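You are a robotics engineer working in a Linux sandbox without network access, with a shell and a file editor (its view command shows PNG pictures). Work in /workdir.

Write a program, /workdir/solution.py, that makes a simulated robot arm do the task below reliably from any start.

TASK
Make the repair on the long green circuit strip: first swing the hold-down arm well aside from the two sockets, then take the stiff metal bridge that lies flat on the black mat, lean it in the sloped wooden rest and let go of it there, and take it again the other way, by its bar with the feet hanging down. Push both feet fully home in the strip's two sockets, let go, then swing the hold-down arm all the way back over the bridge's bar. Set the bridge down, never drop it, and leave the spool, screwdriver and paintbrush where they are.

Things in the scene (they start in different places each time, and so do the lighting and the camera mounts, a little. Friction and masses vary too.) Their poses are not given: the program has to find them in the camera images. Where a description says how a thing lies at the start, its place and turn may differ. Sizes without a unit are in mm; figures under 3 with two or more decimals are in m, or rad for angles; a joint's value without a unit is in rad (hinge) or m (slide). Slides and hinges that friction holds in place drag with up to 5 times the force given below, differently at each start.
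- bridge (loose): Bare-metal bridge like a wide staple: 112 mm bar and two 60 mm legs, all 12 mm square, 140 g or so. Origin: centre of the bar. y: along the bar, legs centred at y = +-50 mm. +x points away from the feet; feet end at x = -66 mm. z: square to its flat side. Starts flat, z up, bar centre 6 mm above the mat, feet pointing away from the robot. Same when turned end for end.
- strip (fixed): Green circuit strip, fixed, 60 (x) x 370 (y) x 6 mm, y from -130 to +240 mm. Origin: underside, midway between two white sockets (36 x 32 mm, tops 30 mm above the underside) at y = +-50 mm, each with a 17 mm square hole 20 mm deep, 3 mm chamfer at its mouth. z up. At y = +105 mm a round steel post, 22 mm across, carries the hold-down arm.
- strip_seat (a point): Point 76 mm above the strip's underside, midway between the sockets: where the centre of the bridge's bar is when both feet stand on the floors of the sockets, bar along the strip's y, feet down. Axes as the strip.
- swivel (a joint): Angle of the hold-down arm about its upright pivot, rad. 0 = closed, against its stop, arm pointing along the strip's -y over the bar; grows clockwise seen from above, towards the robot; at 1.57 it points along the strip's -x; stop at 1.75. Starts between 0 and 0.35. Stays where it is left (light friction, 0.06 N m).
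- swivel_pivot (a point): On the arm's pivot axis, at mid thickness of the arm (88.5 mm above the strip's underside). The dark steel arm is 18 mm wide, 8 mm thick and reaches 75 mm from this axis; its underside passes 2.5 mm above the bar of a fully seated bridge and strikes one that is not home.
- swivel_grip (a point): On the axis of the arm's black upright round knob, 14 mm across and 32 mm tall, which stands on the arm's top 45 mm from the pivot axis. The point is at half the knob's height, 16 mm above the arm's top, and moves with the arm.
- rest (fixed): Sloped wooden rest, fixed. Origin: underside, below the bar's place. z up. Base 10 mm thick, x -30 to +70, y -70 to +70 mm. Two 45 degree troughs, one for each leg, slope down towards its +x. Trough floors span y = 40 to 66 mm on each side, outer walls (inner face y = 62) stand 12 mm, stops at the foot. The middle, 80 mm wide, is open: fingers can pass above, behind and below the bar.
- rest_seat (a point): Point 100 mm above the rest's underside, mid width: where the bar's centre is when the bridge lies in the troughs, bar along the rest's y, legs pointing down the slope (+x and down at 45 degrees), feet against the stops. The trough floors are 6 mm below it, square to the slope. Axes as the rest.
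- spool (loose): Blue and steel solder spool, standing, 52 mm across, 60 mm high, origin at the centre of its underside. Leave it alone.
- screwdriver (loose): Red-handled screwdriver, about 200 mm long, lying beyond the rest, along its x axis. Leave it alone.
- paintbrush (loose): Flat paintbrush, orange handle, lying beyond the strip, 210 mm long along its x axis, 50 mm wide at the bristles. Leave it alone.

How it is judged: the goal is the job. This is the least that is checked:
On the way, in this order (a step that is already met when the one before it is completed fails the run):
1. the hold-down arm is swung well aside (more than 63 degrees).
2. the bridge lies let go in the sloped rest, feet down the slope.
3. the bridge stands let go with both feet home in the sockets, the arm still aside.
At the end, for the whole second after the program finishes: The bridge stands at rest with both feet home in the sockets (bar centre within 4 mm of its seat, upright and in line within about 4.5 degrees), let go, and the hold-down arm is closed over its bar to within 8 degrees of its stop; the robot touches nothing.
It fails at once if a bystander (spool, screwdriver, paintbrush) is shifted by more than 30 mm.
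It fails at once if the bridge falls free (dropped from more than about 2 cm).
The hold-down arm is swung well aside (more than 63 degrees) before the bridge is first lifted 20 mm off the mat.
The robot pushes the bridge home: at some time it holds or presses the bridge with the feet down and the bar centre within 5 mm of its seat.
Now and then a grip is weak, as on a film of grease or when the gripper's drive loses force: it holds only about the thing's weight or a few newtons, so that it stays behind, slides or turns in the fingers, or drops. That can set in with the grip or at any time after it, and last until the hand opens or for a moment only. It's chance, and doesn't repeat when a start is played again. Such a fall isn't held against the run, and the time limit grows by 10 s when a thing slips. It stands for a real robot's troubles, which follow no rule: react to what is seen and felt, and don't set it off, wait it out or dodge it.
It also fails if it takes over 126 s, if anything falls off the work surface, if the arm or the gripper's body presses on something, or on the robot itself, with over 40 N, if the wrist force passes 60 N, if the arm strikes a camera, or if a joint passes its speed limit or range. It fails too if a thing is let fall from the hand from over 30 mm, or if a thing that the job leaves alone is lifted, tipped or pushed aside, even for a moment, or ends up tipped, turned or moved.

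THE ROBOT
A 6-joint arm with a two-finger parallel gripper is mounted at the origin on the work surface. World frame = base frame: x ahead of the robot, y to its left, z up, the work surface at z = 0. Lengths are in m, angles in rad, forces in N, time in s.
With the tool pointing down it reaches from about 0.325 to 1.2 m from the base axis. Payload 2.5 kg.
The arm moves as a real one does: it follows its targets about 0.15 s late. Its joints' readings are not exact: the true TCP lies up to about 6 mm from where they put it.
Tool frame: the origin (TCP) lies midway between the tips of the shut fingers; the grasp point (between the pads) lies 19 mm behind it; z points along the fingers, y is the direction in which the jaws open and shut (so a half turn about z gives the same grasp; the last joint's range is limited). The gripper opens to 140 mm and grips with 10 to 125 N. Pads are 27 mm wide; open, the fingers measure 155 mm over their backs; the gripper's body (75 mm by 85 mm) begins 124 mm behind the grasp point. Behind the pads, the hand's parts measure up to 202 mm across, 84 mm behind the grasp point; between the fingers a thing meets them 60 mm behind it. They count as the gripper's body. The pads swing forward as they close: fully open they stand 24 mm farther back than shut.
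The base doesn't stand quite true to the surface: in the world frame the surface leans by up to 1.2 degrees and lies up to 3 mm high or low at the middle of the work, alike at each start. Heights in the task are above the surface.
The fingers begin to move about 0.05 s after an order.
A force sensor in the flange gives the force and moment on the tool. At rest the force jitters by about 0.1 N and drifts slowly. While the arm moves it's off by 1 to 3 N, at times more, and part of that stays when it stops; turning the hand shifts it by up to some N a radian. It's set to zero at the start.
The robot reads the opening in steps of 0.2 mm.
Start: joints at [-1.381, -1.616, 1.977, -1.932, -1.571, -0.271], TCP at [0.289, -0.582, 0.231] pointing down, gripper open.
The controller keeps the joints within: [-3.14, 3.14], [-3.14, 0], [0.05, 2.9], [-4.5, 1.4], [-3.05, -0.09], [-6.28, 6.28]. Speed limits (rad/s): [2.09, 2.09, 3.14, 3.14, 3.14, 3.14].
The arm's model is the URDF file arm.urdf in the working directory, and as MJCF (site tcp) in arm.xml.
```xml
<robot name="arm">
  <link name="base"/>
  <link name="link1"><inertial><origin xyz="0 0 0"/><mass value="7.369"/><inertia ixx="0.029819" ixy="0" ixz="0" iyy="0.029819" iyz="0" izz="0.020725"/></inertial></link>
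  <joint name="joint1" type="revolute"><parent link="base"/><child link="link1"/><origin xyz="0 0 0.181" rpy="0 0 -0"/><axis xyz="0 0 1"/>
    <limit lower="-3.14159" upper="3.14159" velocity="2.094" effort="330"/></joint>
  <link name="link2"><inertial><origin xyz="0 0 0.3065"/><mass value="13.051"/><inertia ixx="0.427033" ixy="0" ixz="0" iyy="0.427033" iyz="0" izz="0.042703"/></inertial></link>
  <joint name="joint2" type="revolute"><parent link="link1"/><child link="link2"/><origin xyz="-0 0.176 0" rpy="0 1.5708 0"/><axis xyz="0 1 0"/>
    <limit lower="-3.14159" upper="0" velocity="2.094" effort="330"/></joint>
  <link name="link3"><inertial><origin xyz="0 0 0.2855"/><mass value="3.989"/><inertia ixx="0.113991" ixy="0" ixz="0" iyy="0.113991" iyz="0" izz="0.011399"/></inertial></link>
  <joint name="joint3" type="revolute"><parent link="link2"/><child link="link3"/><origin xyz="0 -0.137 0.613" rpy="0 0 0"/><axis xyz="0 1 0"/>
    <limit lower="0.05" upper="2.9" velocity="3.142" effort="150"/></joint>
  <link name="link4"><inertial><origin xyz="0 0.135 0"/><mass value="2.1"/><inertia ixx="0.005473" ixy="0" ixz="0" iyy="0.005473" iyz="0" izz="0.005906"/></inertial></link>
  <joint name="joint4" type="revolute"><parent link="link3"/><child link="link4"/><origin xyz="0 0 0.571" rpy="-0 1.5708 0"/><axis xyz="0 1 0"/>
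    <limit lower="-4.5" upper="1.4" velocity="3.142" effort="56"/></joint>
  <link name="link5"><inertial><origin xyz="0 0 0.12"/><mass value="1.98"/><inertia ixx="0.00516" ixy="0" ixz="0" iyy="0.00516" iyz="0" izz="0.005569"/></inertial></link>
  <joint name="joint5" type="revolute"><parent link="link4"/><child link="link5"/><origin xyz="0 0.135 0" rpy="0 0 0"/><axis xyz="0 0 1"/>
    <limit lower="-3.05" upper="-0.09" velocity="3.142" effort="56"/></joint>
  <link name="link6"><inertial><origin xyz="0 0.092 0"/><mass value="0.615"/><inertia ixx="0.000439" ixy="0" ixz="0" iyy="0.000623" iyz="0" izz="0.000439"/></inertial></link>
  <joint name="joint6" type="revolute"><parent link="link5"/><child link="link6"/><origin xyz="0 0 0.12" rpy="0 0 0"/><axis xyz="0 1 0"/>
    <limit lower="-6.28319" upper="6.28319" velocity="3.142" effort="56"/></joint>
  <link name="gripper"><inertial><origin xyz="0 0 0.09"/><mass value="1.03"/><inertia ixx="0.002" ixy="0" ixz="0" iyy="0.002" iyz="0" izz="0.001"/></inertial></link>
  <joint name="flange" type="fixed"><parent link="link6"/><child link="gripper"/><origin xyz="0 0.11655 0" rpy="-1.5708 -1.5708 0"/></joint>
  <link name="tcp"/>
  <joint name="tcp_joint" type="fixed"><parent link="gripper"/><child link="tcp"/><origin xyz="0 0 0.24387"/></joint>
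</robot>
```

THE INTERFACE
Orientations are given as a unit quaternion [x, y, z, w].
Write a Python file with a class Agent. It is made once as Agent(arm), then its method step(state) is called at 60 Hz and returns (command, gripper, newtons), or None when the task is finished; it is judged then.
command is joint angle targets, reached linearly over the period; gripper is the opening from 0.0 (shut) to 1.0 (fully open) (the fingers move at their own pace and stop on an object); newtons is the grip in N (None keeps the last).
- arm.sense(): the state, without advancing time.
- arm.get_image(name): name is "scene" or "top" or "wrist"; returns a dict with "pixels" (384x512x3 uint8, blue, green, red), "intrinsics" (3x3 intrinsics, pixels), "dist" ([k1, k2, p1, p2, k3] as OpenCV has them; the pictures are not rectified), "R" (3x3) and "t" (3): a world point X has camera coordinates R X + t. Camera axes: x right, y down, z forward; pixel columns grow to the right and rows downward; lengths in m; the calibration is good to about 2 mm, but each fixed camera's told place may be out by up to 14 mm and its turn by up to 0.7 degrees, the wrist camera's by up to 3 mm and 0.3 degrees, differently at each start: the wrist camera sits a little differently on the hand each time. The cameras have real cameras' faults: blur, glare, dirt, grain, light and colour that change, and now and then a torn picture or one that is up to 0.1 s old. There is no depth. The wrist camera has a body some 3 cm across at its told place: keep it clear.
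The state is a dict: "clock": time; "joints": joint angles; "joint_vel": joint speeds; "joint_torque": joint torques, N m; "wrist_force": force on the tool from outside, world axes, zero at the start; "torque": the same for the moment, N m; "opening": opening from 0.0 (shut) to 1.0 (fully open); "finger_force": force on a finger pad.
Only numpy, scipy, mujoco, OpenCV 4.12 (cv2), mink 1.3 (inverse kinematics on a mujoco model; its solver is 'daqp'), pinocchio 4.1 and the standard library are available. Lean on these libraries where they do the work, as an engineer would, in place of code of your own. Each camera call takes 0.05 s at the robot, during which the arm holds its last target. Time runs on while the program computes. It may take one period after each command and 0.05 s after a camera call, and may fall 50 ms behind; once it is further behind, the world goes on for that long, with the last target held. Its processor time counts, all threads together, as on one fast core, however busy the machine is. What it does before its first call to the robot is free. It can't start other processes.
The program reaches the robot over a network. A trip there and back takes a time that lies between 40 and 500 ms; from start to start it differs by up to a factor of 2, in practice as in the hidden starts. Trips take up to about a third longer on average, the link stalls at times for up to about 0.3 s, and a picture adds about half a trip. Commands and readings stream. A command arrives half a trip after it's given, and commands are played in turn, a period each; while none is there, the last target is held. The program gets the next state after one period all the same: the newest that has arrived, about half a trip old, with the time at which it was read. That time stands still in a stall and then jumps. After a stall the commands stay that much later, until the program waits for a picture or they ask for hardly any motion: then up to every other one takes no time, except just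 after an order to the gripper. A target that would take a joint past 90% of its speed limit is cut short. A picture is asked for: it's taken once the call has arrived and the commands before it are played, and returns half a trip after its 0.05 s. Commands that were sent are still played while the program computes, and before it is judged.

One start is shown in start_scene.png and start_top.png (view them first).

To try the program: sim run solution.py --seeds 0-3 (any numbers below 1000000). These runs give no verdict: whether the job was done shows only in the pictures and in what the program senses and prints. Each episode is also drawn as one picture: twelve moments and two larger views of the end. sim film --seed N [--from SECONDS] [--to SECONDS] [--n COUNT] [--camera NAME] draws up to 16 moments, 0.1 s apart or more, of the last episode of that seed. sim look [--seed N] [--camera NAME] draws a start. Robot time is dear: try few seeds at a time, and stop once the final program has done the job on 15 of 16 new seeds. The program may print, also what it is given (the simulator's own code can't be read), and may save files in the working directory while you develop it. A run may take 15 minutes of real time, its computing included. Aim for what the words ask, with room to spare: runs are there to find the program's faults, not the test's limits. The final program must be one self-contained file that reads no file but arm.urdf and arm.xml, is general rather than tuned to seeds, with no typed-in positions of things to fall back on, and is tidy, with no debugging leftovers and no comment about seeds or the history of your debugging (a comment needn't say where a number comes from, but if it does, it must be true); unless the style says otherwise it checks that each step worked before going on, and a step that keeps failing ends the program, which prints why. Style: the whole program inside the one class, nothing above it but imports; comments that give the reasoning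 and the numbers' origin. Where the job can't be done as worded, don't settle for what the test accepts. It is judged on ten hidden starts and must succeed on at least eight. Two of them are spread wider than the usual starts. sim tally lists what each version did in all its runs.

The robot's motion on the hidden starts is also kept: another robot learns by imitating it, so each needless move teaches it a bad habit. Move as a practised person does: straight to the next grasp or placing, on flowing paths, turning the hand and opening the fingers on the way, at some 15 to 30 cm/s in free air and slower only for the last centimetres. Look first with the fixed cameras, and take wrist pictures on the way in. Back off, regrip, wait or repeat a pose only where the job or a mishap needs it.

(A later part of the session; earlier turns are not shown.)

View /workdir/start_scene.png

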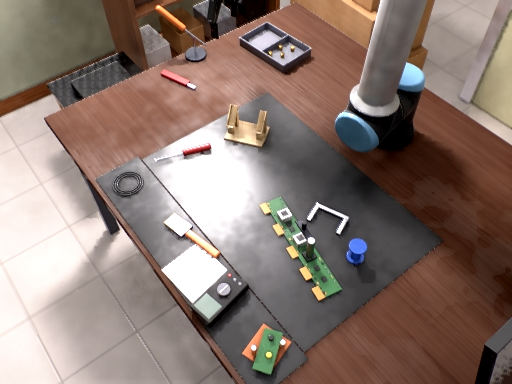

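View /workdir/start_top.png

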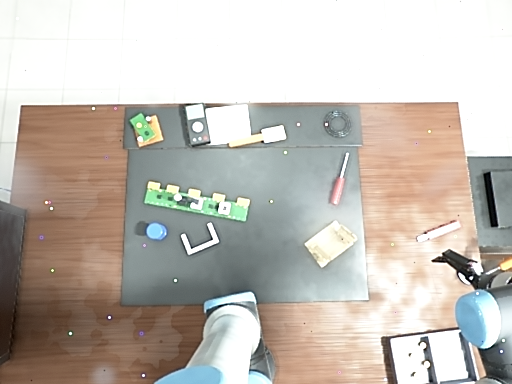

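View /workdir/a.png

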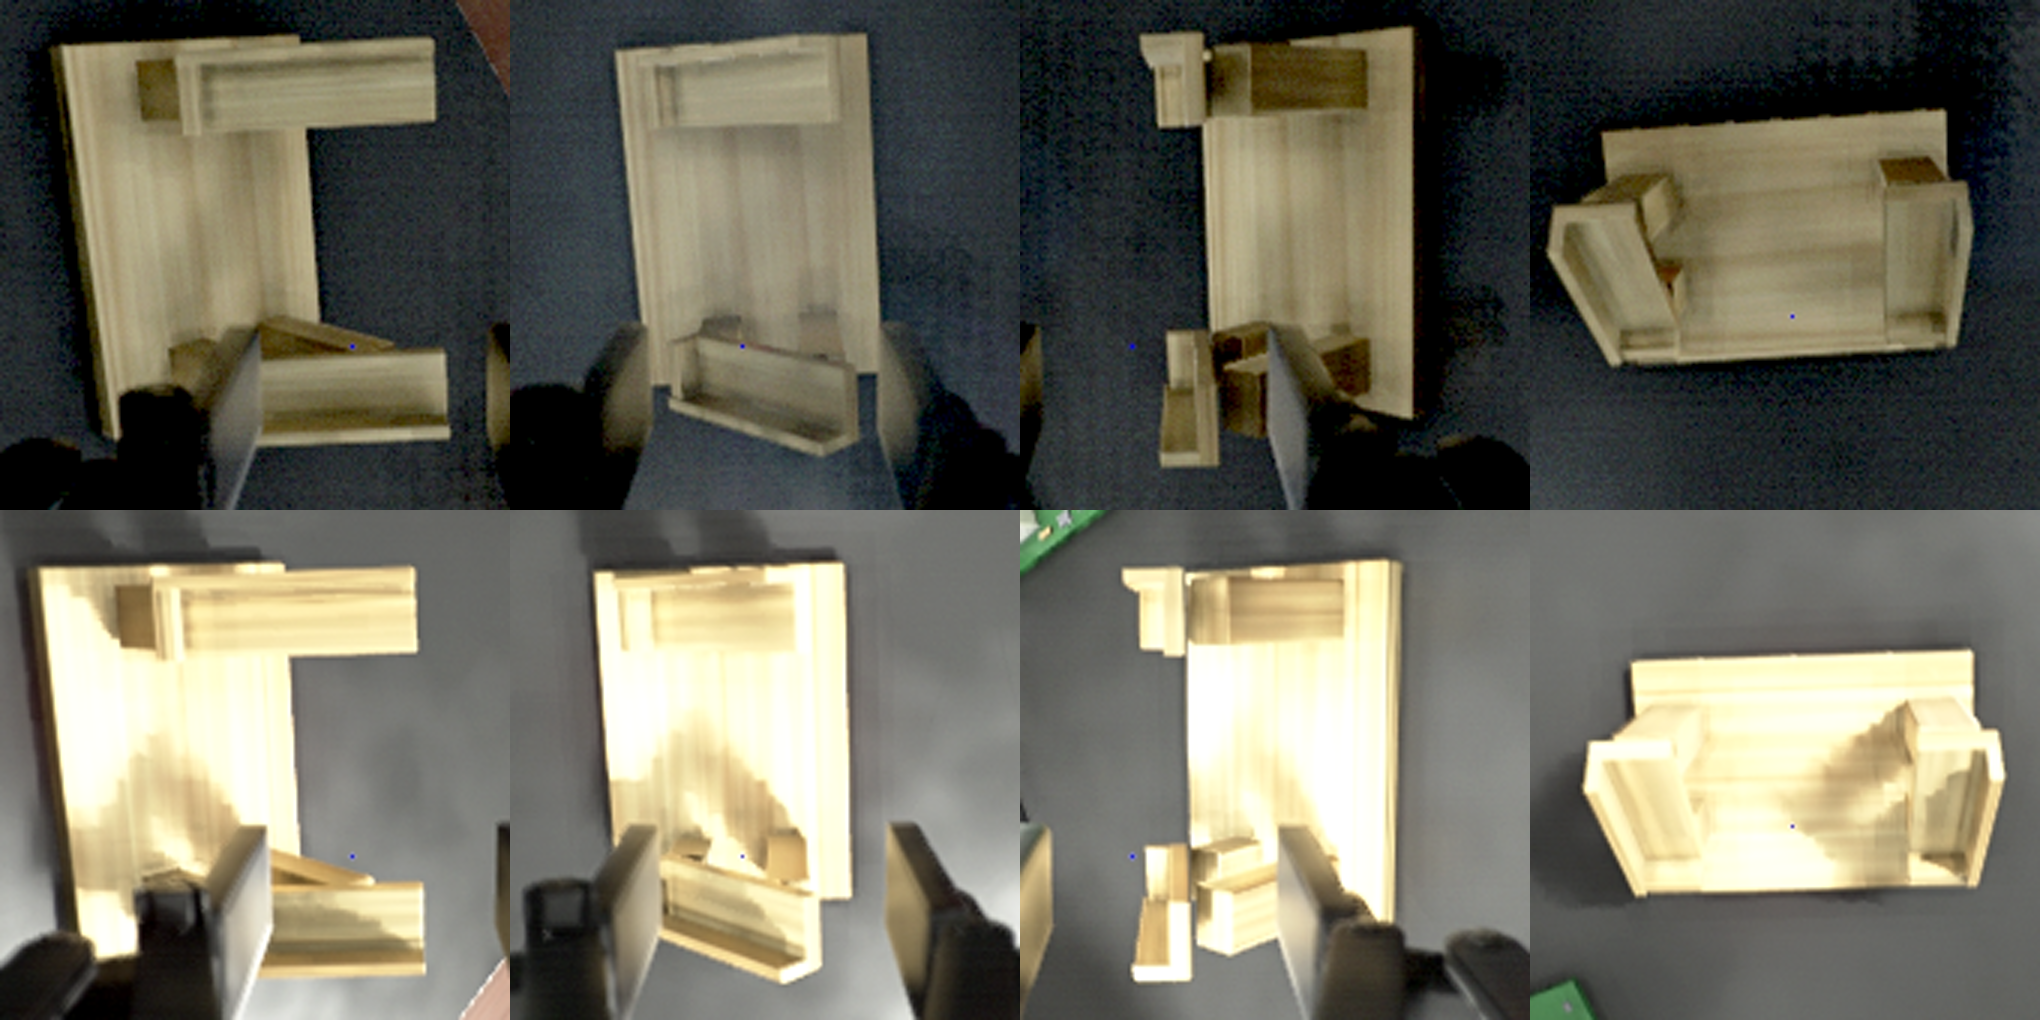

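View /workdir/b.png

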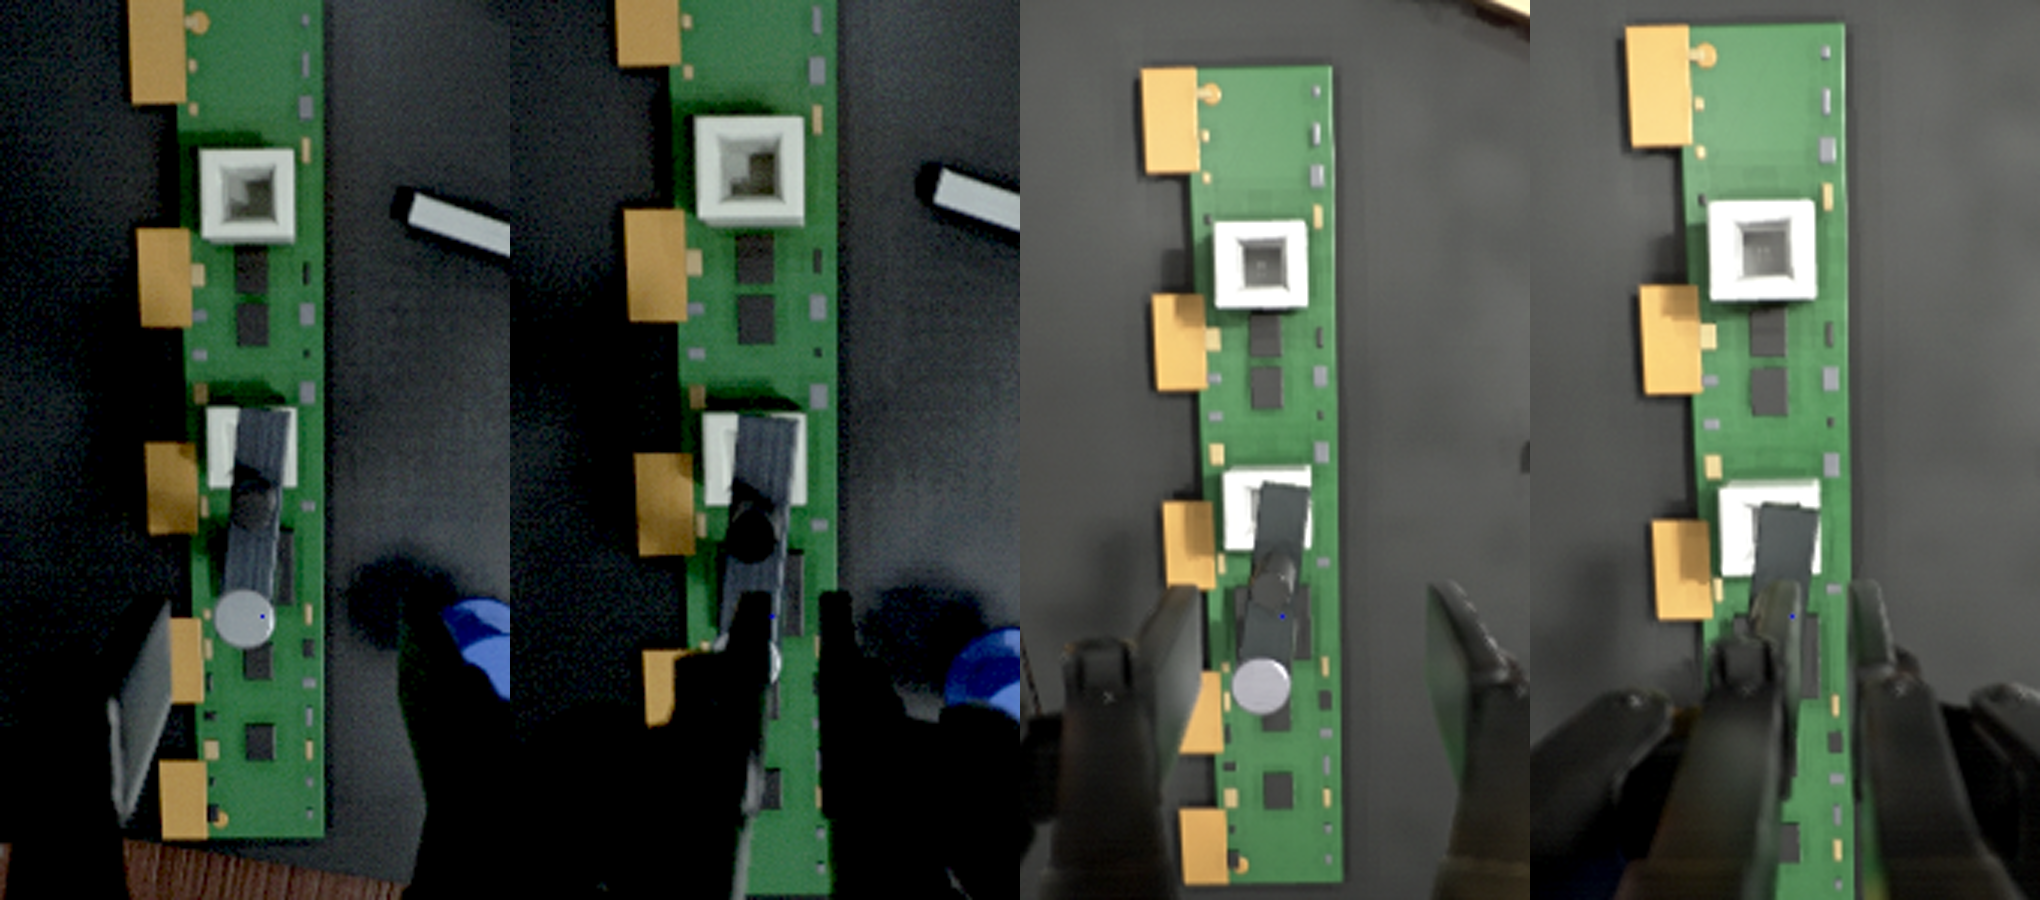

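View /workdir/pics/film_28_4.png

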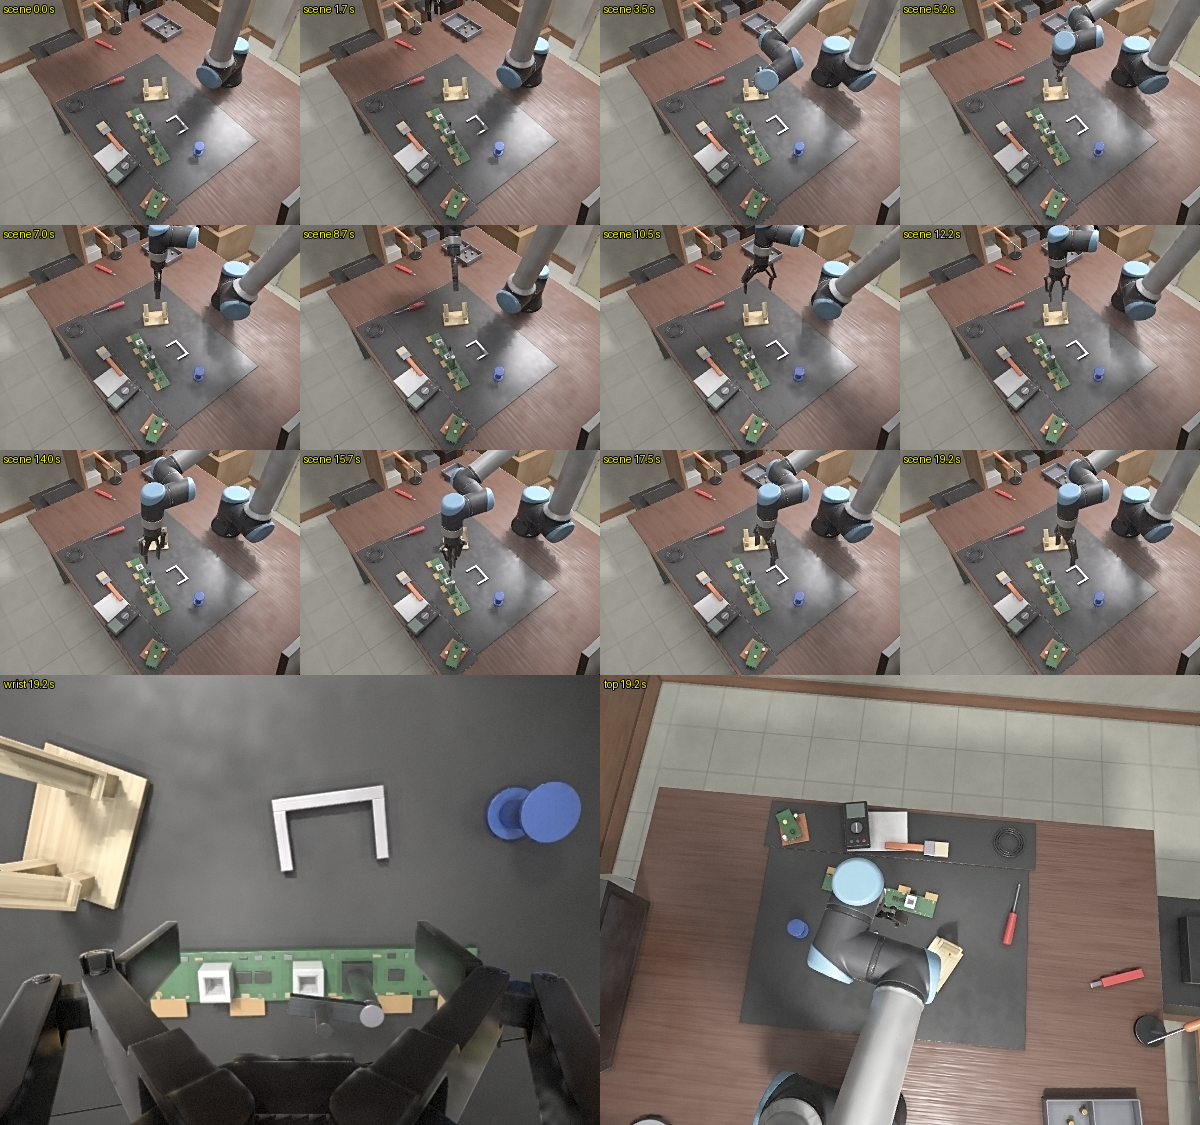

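```bash
cd /workdir; python -c "
import mujoco,scipy,numpy; print(mujoco.__version__,scipy.__version__,numpy.__version__); print(mujoco.mj_multiRay.__doc__); print(mujoco.mj_geomDistance.__doc__)"
python - <<'E'
import pickle,cv2,numpy as np,glob,mujoco
np.set_printoptions(precision=4,suppress=True,linewidth=150)
m=mujoco.MjModel.from_xml_path('arm.xml'); d=mujoco.MjData(m)
def fk(q):
    d.qpos[:]=q; mujoco.mj_kinematics(m,d); return d.site('tcp').xpos.copy(),d.site('tcp').xmat.reshape(3,3).copy()
D=pickle.load(open('data/p1_004.pkl','rb'))
for im in D['pics']:
    C=-im['R'].T@im['t']
    p,R=fk(im['q']); p2,R2=fk(im['st']['joints'])
    print(R.T@(C-p)*1e3,R2.T@(C-p2)*1e3,im['st']['clock'],im['st']['opening'],im['st']['wrist_force'])
Ds=[pickle.load(open(f,'rb')) for f in sorted(glob.glob('data/still*'))]
A=np.mean([(D['wrist']['pixels']/D['wrist']['pixels'].mean()*90) for D in Ds],0).clip(0,255).astype(np.uint8)
im=Ds[0]['wrist']; p,R=fk(Ds[0]['st']['joints'])
f=4
B=cv2.resize(A,None,fx=f,fy=f,interpolation=cv2.INTER_CUBIC)
for s in (1,-1):
    P=np.array([[x,s*y,z] for x in(-.0135,.0135) for y in (.07,.0775) for z in (-.024,-.089)])
    uv=cv2.projectPoints(P@R.T+p,cv2.Rodrigues(im['R'])[0],im['t'],im['intrinsics'],im['dist'])[0][:,0]
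    for i in range(8):
        for j in range(i):
            if bin(i^j).count('1')==1: cv2.line(B,tuple(((uv[i]+.5)*f).astype(int)),tuple(((uv[j]+.5)*f).astype(int)),(0,255,0),1)
cv2.imwrite('a.png',B[750:])
E
```

View /workdir/a.png

```text
3.10.0 1.16.1 2.3.5
mj_multiRay(m: mujoco._structs.MjModel, d: mujoco._structs.MjData, pnt: typing.Annotated[numpy.typing.NDArray[numpy.float64], "[3, 1]"], vec: typing.Annotated[numpy.typing.NDArray[numpy.float64], "[m, 1]"], geomgroup: typing.Annotated[numpy.typing.NDArray[numpy.uint8], "[6, 1]"] | None, flg_static: bool, bodyexclude: typing.SupportsInt | typing.SupportsIndex, geomid: typing.Annotated[numpy.typing.NDArray[numpy.int32], "[m, 1]", "flags.writeable"], dist: typing.Annotated[numpy.typing.NDArray[numpy.float64], "[m, 1]", "flags.writeable"], normal: typing.Annotated[numpy.typing.NDArray[numpy.float64], "[m, 1]", "flags.writeable"] | None, nray: typing.SupportsInt | typing.SupportsIndex, cutoff: typing.SupportsFloat | typing.SupportsIndex) -> None

Intersect multiple rays emanating from a single point, compute normals if given. Similar semantics to mj_ray, but vec, normal and dist are arrays. Geoms further than cutoff are ignored.

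mj_geomDistance(m: mujoco._structs.MjModel, d: mujoco._structs.MjData, geom1: typing.SupportsInt | typing.SupportsIndex, geom2: typing.SupportsInt | typing.SupportsIndex, distmax: typing.SupportsFloat | typing.SupportsIndex, fromto: typing.Annotated[numpy.typing.NDArray[numpy.float64], "[m, n]", "flags.writeable", "flags.c_contiguous"] | None) -> float

Return smallest signed distance between two geoms and optionally segment from geom1 to geom2.

[  70.0971    0.5667 -223.4916] [  70.0961    0.5645 -223.4898] 0.7917 0.999242857142857 [0.2361 0.1224 0.0489]
[  70.0969    0.5665 -223.4899] [  70.0966    0.5678 -223.4892] 1.1667 0.999242857142857 [-0.1098 -0.2796  0.1379]
[  70.2936    1.2621 -223.0937] [  70.2704    1.1991 -223.1324] 3.7333 0.4003428571428571 [3.7767 0.8149 2.6012]
[  70.1198   -0.1237 -223.4213] [  70.1171   -0.0775 -223.4231] 6.3917 0.4003428571428571 [ 2.3758 -1.3605  0.1137]
[  70.1015    0.2933 -223.4509] [  70.0982    0.3217 -223.4633] 8.9167 0.4003428571428571 [ 2.1478 -1.491  -3.7975]
[  70.38      0.5687 -223.4302] [  70.3502    0.5707 -223.4466] 11.2667 0.999242857142857 [-0.205   4.4098  0.0657]
[  70.4296    0.8084 -223.4506] [  70.3829    0.7728 -223.4652] 13.7917 0.4003428571428571 [-0.6364  2.7321 -0.1234]
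[  70.1001    0.5694 -223.4882] [  70.0975    0.5693 -223.4882] 14.175 0.4003428571428571 [-0.2643  2.8988 -0.067 ]
[  70.1004    0.5857 -223.7367] [  70.0961    0.5826 -223.7028] 15.7167 0.08555714285714285 [-0.5527  2.6914  0.6639]
[  69.8146    0.1724 -223.4668] [  69.8509    0.2324 -223.4687] 17.7917 0.999242857142857 [ 4.7723  7.4569 -0.2259]
```

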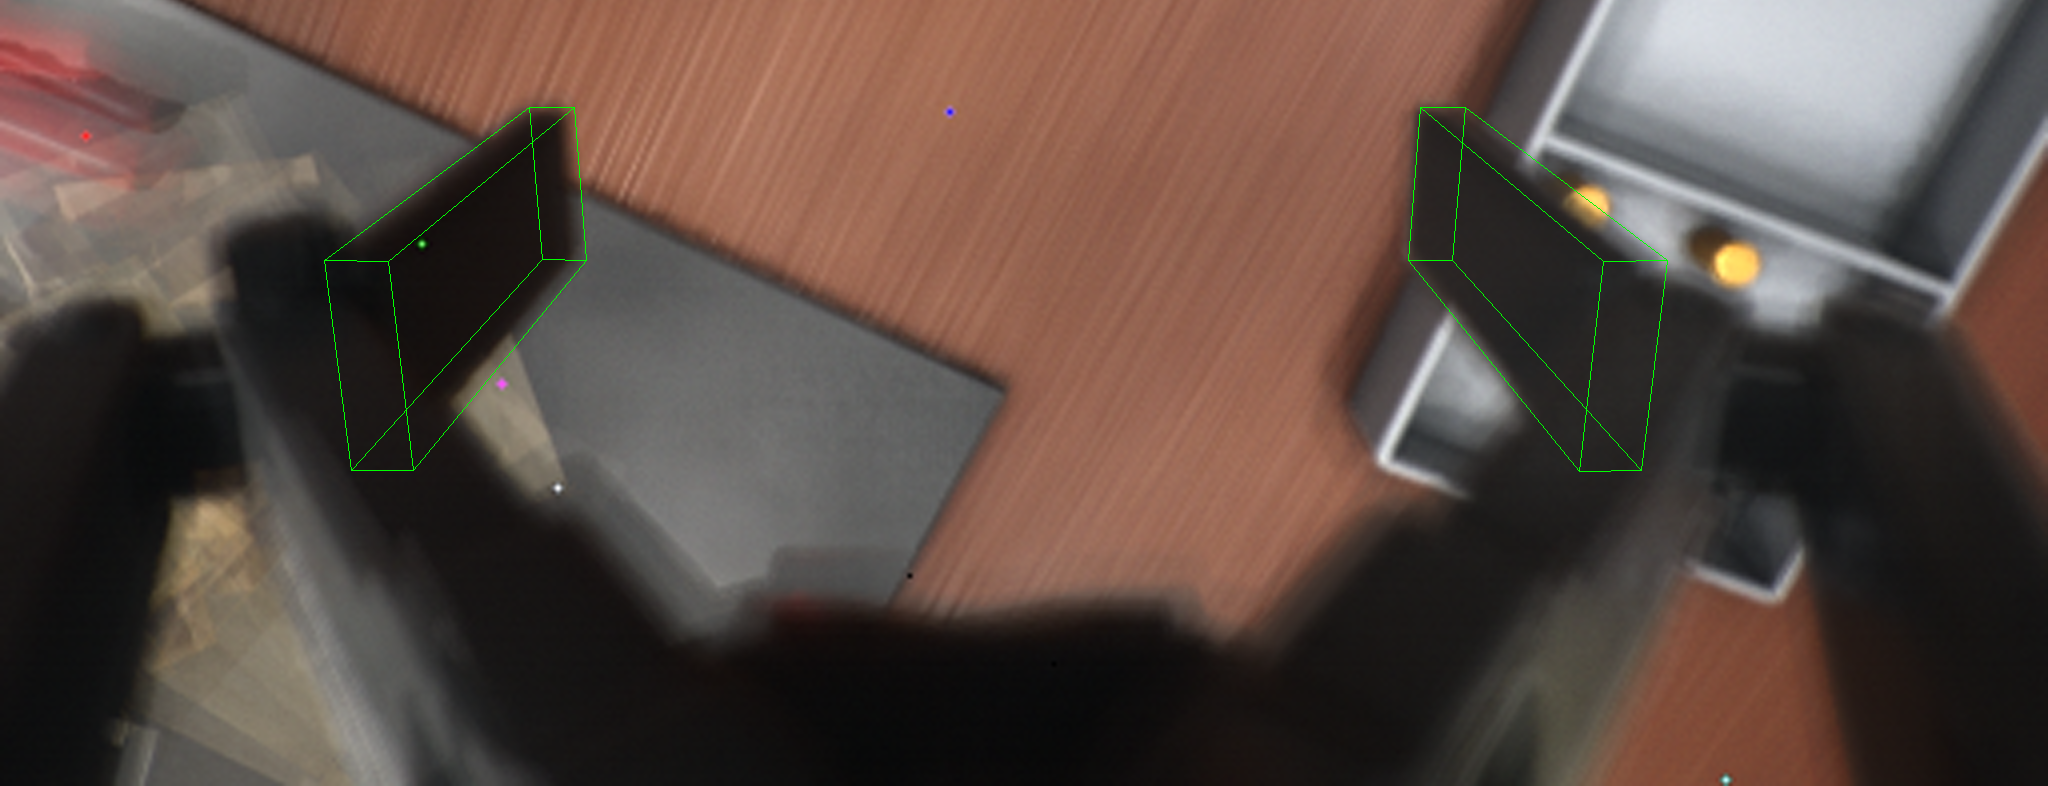

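```bash
cd /workdir; cat > dev/vis.py <<'E'
import cv2, mujoco, numpy as np
from types import SimpleNamespace
from scipy.ndimage import map_coordinates
from scipy.spatial import cKDTree
from scipy.spatial.transform import Rotation

class V:
    DIM=dict(u0=-8,u1=72,ft=6,sh=12,p1=(-14,6,82),p2=(30,50,40),py=(42,64),cap=98,cr=11,tab=(25,47,12))
    def __init__(self):
        self.build_scene()
    @staticmethod
    def pose(xyz=(0, 0, 0), axes="z", angles=0.0):
        T = np.eye(4)
        T[:3, :3] = Rotation.from_euler(axes, angles).as_matrix()
        T[:3, 3] = xyz
        return T

    def build_scene(self):
        D=self.DIM
        spec = mujoco.MjSpec()
        spec.compiler.degree = False
        def box(body, x, y, z, frame=np.eye(4), drawn=True):
            lo, hi = np.sort([x, y, z]).T / 1000
            body.add_geom(type=mujoco.mjtGeom.mjGEOM_BOX, size=(hi - lo) / 2, group=int(not drawn),
                          pos=(frame @ np.r_[(hi + lo) / 2, 1])[:3],
                          quat=Rotation.from_matrix(frame[:3, :3]).as_quat(scalar_first=True))
        def cylinder(body, x, y, z, radius, drawn=True):
            body.add_geom(type=mujoco.mjtGeom.mjGEOM_CYLINDER, group=int(not drawn),
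                          size=[radius / 1000, (z[1] - z[0]) / 2000, 0], pos=np.array([x, y, np.mean(z)]) / 1000)
        names = ("strip", "swivel", "rest", "bridge", "spool", "hand")
        strip, swivel, rest, bridge, spool, hand = (spec.worldbody.add_body(name=n, mocap=True) for n in names)
        box(strip, (-30, 30), (-130, 240), (0, 6))
        cylinder(strip, 0, 105, (6, D['cap']), D['cr'])
        for y in (-110,-27,55,137,220):
            box(strip, D['tab'][:2], (y-20,y+20), (0,D['tab'][2]), drawn=False)
        box(swivel, (-9, 9), (-75, 0), (-4, 4))
        cylinder(swivel, 0, -45, (4, 36), 7)
        box(rest, (-30, 70), (-70, 70), (0, 10))
        box(bridge, (-6, 6), (-56, 56), (-6, 6))
        cylinder(spool, 0, 0, (0, 60), 26)
        box(hand, (-38, 38), (-43, 43), (-244, -143), drawn=False)
        slope = self.pose((0, 0, 0.1), "y", np.pi / 4)
        for s in (1, -1):
            box(strip, (-18, 18), (34 * s, 66 * s), (6, 30))
            box(bridge, (-66, -6), (44 * s, 56 * s), (-6, 6))
            box(rest, (D['u0'], D['u1']), (40 * s, 66 * s), (-6-D['ft'], -6), slope)
            box(rest, (D['u0'], D['u1']), (62 * s, 66 * s), (-6, 6), slope)
            box(rest, (66, D['u1']), (40 * s, 62 * s), (-6, -6+D['sh']), slope)
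            for p in (D['p1'],D['p2']):
                box(rest, p[:2], np.array(D['py'])*s, (10, p[2]))
            outer = hand.add_body(pos=[0, 0.0306 * s, -0.1783])
            inner = hand.add_body(pos=[0, 0.0127 * s, -0.1718])
            finger = outer.add_body(pos=[0, 0, 0.1])
            for link, sign in ((outer, -s), (inner, -s), (finger, s)):
                link.add_joint(axis=[sign, 0, 0])
            box(outer, (-15, 15), (-7, 7), (0, 90), self.pose((0, 0.0264 * s, 0.0176), "x", 0.31 * s), drawn=False)
            box(inner, (-19, 19), (-7, 7), (0, 107), drawn=False)
            box(finger, (-14, 14), (-20 * s, 6 * s), (-6, 14), drawn=False)
            box(finger, (-13.5, 13.5), (-25.2 * s, -17.7 * s), (13.3, 78.3))
        self.model = spec.compile()
        self.data = mujoco.MjData(self.model)
        self.owner = np.array([self.model.body(b).name for b in self.model.body_rootid[self.model.geom_bodyid]])
        self.at = {}
        self.edges = [self.geom_edges(g) for g in range(self.model.ngeom)]

    def geom_edges(self, g):
        size = self.model.geom_size[g]
        if self.model.geom_type[g] == mujoco.mjtGeom.mjGEOM_CYLINDER:
            a = np.arange(0, 2 * np.pi, 0.0015 / size[0])
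            return (np.c_[size[0] * np.cos(a), size[0] * np.sin(a), size[1] + 0 * a], np.c_[-np.sin(a), np.cos(a), 0 * a])
        points, tangents = [], []
        for k in range(3):
            n = max(1, round(size[k] / 0.001))
            for corner in ((1, 1), (1, -1), (-1, 1), (-1, -1)):
                p = np.tile(np.insert(np.array(corner, float), k, 0), (n, 1))
                p[:, k] = (2 * np.arange(n) + 1) / n - 1
                points.append(p * size)
                tangents.append(np.tile(np.eye(3)[k], (n, 1)))
        return np.vstack(points), np.vstack(tangents)

    def arrange(self, poses, gap=0.14):
        for name in ("strip", "swivel", "rest", "bridge", "spool", "hand"):
            T = poses.get(name)
            if T is None: T = self.pose((0, 0, -10))
            k = self.model.body(name).mocapid[0]
            self.data.mocap_pos[k] = T[:3, 3]
            self.data.mocap_quat[k] = Rotation.from_matrix(T[:3, :3]).as_quat(scalar_first=True)
        self.data.qpos[:] = np.arcsin((gap / 2 - 0.0054) / 0.1)
        mujoco.mj_kinematics(self.model, self.data)
        mujoco.mj_comPos(self.model, self.data)

    def outline(self, view, name, T):
        P, D = [], []
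        for g in np.flatnonzero((self.owner == name) & (self.model.geom_group == 0)):
            R = self.data.geom_xmat[g].reshape(3, 3)
            P.append(self.edges[g][0] @ R.T + self.data.geom_xpos[g])
            D.append(self.edges[g][1] @ R.T)
        P, D = np.vstack(P), np.vstack(D)
        eye = view.T[:3, 3].copy()
        ray = P - eye
        reach = np.linalg.norm(ray, axis=1)
        side = np.cross(ray, D)
        across = np.linalg.norm(side, axis=1)
        side *= 0.0003 / (across[:, None] + 1e-9)
        rays = np.vstack([ray + side, ray - side])
        rays /= np.linalg.norm(rays, axis=1, keepdims=True)
        n = len(rays)
        hit, dist, normal = np.zeros(n, np.int32), np.zeros(n), np.zeros(3 * n)
        mujoco.mj_multiRay(self.model, self.data, eye, rays.ravel(), None, True, -1, hit, dist, normal, n, 5.0)
        own = ((hit >= 0) & (self.owner[hit] == name)&(self.model.geom_group[hit]==0)).reshape(2, -1)
        depth = np.where(hit < 0, 9, dist).reshape(2, -1) - reach
        normal = normal.reshape(2, -1, 3)
        seen = (np.abs(depth.min(0)) < 0.002) & (across > 0.3 * reach)
        seen &= np.take_along_axis(own, depth.argmin(0)[None], 0)[0]
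        step = np.ptp(depth, axis=0) > 0.003
        seen &= step | ((normal[0] * normal[1]).sum(1) < 0.8)
        uv = self.project(view, P)
        seen &= (uv > 3).all(1) & (uv < np.array(view.rgb.shape[1::-1]) - 4).all(1)
        return (P[seen] - T[:3, 3]) @ T[:3, :3], D[seen] @ T[:3, :3], step[seen]

    @staticmethod
    def project(view, P):
        c = (P - view.T[:3, 3]) @ view.T[:3, :3] @ view.K.T
        return c[..., :2] / np.maximum(c[..., 2:], 1e-3)

    def develop(self, shot):
        K = shot["intrinsics"]
        raw = shot["pixels"]
        median = cv2.medianBlur(raw, 3)
        raw = np.where(cv2.absdiff(raw,median)>90, median, raw)
        rgb = cv2.undistort(raw.astype(np.float32), K, shot["dist"])
        rgb = (rgb / max(np.percentile(median[::4, ::4], 99), 10) + 0.03) ** 0.75
        T = np.eye(4)
        T[:3, :3], T[:3, 3] = shot["R"].T, -shot["R"].T @ shot["t"]
        return SimpleNamespace(rgb=rgb, K=K, T=T, edgels=None)

    def find_edges(self, view):
        smooth = cv2.GaussianBlur(view.rgb, (0, 0), 0.8)
        gx, gy = (cv2.Sobel(smooth, cv2.CV_32F, *d, scale=1 / 8) for d in ((1, 0), (0, 1)))
        xx, yy, xy = (np.einsum("ijk,ijk->ij", a, b) for a, b in ((gx, gx), (gy, gy), (gx, gy)))
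        strength = np.sqrt((xx + yy + np.hypot(xx - yy, 2 * xy)) / 2)
        angle = np.arctan2(2 * xy, xx - yy) / 2
        noise = max(np.median(strength[::3, ::3]), 0.004)
        v, u = np.nonzero(strength > 2.5 * noise)
        a, mid = angle[v, u], strength[v, u]
        n = np.c_[np.cos(a), np.sin(a)]
        fore, back = (map_coordinates(strength, [v + s * n[:, 1], u + s * n[:, 0]], order=1, mode="nearest") for s in (1, -1))
        ridge = (mid > fore) & (mid >= back)
        shift = (fore - back) / (2 * (2 * mid - fore - back) + 1e-9)
        rise = np.sign(gx[v, u].sum(1) * n[:, 0] + gy[v, u].sum(1) * n[:, 1])
        view.spot = (np.c_[u, v] + shift[:, None] * n)[ridge]
        view.uphill = (n * rise[:, None])[ridge]
        view.weight = (mid ** 2 / (mid ** 2 + (3 * noise + 0.04) ** 2))[ridge]

    def trace(self, view, T, P, D):
        X = P @ T[:3, :3].T + T[:3, 3]
        uv = self.project(view, X)
        t = self.project(view, X + 1e-4 * D @ T[:3, :3].T) - uv
        return X, uv, np.c_[-t[:, 1], t[:, 0]] / np.linalg.norm(t, axis=1, keepdims=True)

    @staticmethod
    def keyed(uv, n):
        return np.c_[uv, 4 * (n[:, 0] ** 2 - n[:, 1] ** 2), 8 * n[:, 0] * n[:, 1]]

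    def response(self, view):
        if getattr(view,'maps',None) is None:
            u, v = np.round(view.spot).astype(int).clip(0, np.array(view.rgb.shape[1::-1]) - 1).T
            view.maps = np.zeros((8,) + view.rgb.shape[:2], np.float32)
            for k, m in enumerate(view.maps):
                m[v, u] = view.weight * (view.uphill @ [np.cos(k * np.pi / 8), np.sin(k * np.pi / 8)]) ** 16
                m[:] = cv2.GaussianBlur(cv2.dilate(m, np.ones((3, 3))), (0, 0), 1.0)
        return view.maps

    def agreement(self, view, uv, n, shifts=np.zeros((1, 2))):
        maps = self.response(view)
        k = np.round(np.arctan2(n[:, 1], n[:, 0]) * 8 / np.pi).astype(int) % 8
        uv = np.round(uv).astype(int); shifts=shifts.astype(int)
        u = (uv[:, 0] + shifts[:, :1]).clip(0, maps.shape[2] - 1)
        v = (uv[:, 1] + shifts[:, 1:]).clip(0, maps.shape[1] - 1)
        return maps[k, v, u].mean(1)

    def fit(self, view, name, poses, gap, reach, turn, sigma, prior=None):
        """sigma: 6 (world xyz, world rot)"""
        T = poses[name].copy(); prior = T.copy() if prior is None else prior
        self.arrange(poses, gap)
        P, D, step = self.outline(view, name, T)
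        if len(P) < 20: return T, 0.0
        if reach:
            scale = view.K[0, 0] / ((T[:3, 3] - view.T[:3, 3]) @ view.T[:3, 2])
            r = int(reach * scale / 2 + 1) * 2
            shifts = np.mgrid[-r:r + 1:2, -r:r + 1:2].reshape(2, -1).T
            few = slice(None, None, 1 + len(P) // 300)
            best = -1
            for a in np.linspace(-turn, turn, 1 + 2 * round(turn / 0.03)):
                trial = T.copy(); trial[:3, :3] = self.pose(angles=a)[:3, :3] @ T[:3, :3]
                _, uv, n = self.trace(view, trial, P[few], D[few])
                score = self.agreement(view, uv, n, shifts)
                if score.max() > best: best, found, shift = score.max(), trial, shifts[score.argmax()]
            centre = found[:3, :3] @ P.mean(0) + found[:3, 3]
            ray = view.T[:3, :3] @ np.linalg.solve(view.K, np.r_[self.project(view, centre) + shift, 1])
            T = found
            T[:3, 3] += view.T[:3, 3] + ray * (centre[2] - view.T[2, 3]) / ray[2] - centre
        keys = self.keyed(view.spot, view.uphill)
        bloom = 0.0
        stiff = 1 / np.r_[sigma, 0.3] ** 2
        for i, gate in enumerate((4, 4, 3, 3, 2.5, 2, 2, 1.5, 1.5, 1.5)):
            if i in (0, 4):
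                self.arrange({**poses, name: T}, gap)
                P, D, step = self.outline(view, name, T)
                if len(P) < 20: return T, 0.0
            X, uv, n = self.trace(view, T, P, D)
            if i in (0, 4):
                near = np.flatnonzero(np.isfinite(cKDTree(uv).query(view.spot, distance_upper_bound=8)[0]))
            d, j = cKDTree(self.keyed(uv, n)).query(keys[near], distance_upper_bound=gate + 2)
            e, j = near[np.isfinite(d)], j[np.isfinite(d)]
            offset = view.spot[e] - uv[j]
            dark = -np.sign((view.uphill[e] * n[j]).sum(1))
            miss = (offset * n[j]).sum(1) - bloom * dark
            along = np.abs(offset[:, 0] * n[j, 1] - offset[:, 1] * n[j, 0])
            w = view.weight[e] * np.clip(1 - (miss / gate) ** 2, 0, 1) ** 2 * (along < 2.0) * (np.abs((view.uphill[e] * n[j]).sum(1))>0.92) / 1.2 ** 2
            c = (X[j] - view.T[:3, 3]) @ view.T[:3, :3]
            g = n[j] * np.diag(view.K)[:2] / c[:, 2:]
            g = np.c_[g, -(g * c[:, :2]).sum(1) / c[:, 2]] @ view.T[:3, :3].T
            J = np.c_[g, np.cross(X[j] - T[:3, 3], g), dark]
            drift = np.r_[T[:3, 3] - prior[:3, 3], Rotation.from_matrix(T[:3, :3] @ prior[:3, :3].T).as_rotvec(), bloom]
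            H = J.T @ (J * w[:, None]) + np.diag(stiff)
            x = np.linalg.solve(H, J.T @ (w * miss) - stiff * drift)
            T[:3, 3] += x[:3]
            T[:3, :3] = Rotation.from_rotvec(x[3:6]).as_matrix() @ T[:3, :3]
            bloom += x[6]
        self.info = dict(bloom=bloom, sd=np.sqrt(np.diag(np.linalg.inv(H))), n=len(P))
        return T, len(np.unique(j[(np.abs(miss) < 1) & (w > 0.02)])) / len(P)

    def draw(self, view, poses, gap, names, f=3, crop=None):
        im = cv2.resize((view.rgb*235).clip(0,255).astype(np.uint8), None, fx=f, fy=f, interpolation=cv2.INTER_CUBIC)
        self.arrange(poses, gap); U=[]
        for name in names:
            P, D, step = self.outline(view, name, poses[name])
            if not len(P): continue
            _, uv, _ = self.trace(view, poses[name], P, D); U.append(uv)
            for p,s in zip(uv,step): cv2.circle(im, tuple(np.round(((p+.5)*f-.5)*16).astype(int)), 12, (0,0,255) if s else (255,0,0), -1, cv2.LINE_AA, 4)
        if crop:
            c=(np.vstack(U).min(0)+np.vstack(U).max(0))/2 if U else np.array([256,192])
            x=int(np.clip(c[0]-crop[0]/2,0,512-crop[0])); y=int(np.clip(c[1]-crop[1]/2,0,384-crop[1]))
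            im=im[y*f:(y+crop[1])*f,x*f:(x+crop[0])*f]
        return im
E
cat > dev/a3.py <<'E'
import sys; sys.path.insert(0,'dev')
from vis import *; import pickle,time
np.set_printoptions(precision=2,suppress=True,linewidth=170)
v=V(); m=mujoco.MjModel.from_xml_path('arm.xml'); d=mujoco.MjData(m)
def fk(q):
    d.qpos[:]=q; mujoco.mj_kinematics(m,d); T=np.eye(4); T[:3,3]=d.site('tcp').xpos; T[:3,:3]=d.site('tcp').xmat.reshape(3,3); return T
def show(T): return np.r_[T[:3,3]*1e3,Rotation.from_matrix(T[:3,:3]).as_euler('xyz',degrees=True)]
G={1:((0.5715,0.2557),0.1747,(0.4998,-0.2411),0.83),4:((0.6253,0.0535),-0.181,(0.4317,-0.1523),1.008)}
rows=[];rows2=[]
for s,(sc,psi,rc,rho) in G.items():
    D=pickle.load(open(f'data/p1_{s:03d}.pkl','rb')); row=[]
    rest=v.pose((*rc,0),'z',rho)@v.pose((-.015,0,0)); strip=v.pose((*sc,0),'z',psi)@v.pose((0,-.055,0))
    for i,im in enumerate(D['pics']):
        if i<2: continue
        t=time.process_time(); w=v.develop(im); v.find_edges(w); t1=time.process_time()
        name='rest' if i<6 else 'strip'; gap=im['st']['opening']*.14
        poses=dict(hand=fk(im['st']['joints']),rest=rest,strip=strip,swivel=strip@v.pose((0,.105,.0885),'z',-.1))
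        T,q=v.fit(w,name,poses,gap,0.025,0.12,[.02,.02,.01,.015,.015,.1]); poses[name]=T
        if name=='strip': poses['swivel']=T@v.pose((0,.105,.0885),'z',-.1)
        print(s,i,name,show(T),round(q,2),v.info['bloom'].round(2),v.info['sd'][:6]*1e3,round(t1-t,3),round(time.process_time()-t1,3))
        if i<6: row.append(v.draw(w,poses,gap,[name,'hand'][:1],3,(170,170)))
        elif i in(6,8): rows2.append(v.draw(w,poses,gap,[name,'swivel','hand'],3,(170,330)))
    rows.append(np.hstack(row))
cv2.imwrite('a.png',np.vstack(rows)); cv2.imwrite('b.png',np.hstack(rows2))
E
python dev/a3.py
```

View /workdir/a.png

View /workdir/b.png

```text
Traceback (most recent call last):
  File "/workdir/dev/a3.py", line 15, in <module>
    t=time.process_time(); w=v.develop(im); v.find_edges(w); t1=time.process_time()
                                            ~~~~~~~~~~~~^^^
  File "/workdir/dev/vis.py", line 139, in find_edges
    gx, gy = (cv2.Sobel(smooth, cv2.CV_32F, *d, scale=1 / 8) for d in ((1, 0), (0, 1)))
    ^^^^^^
  File "/workdir/dev/vis.py", line 139, in <genexpr>
    gx, gy = (cv2.Sobel(smooth, cv2.CV_32F, *d, scale=1 / 8) for d in ((1, 0), (0, 1)))
              ~~~~~~~~~^^^^^^^^^^^^^^^^^^^^^^^^^^^^^^^^^^^^^
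cv2.error: OpenCV(4.12.0) /io/opencv/modules/imgproc/src/filter.simd.hpp:3096: error: (-213:The function/feature is not implemented) Unsupported combination of buffer format (=22), and destination format (=21) in function 'getLinearColumnFilter'
```

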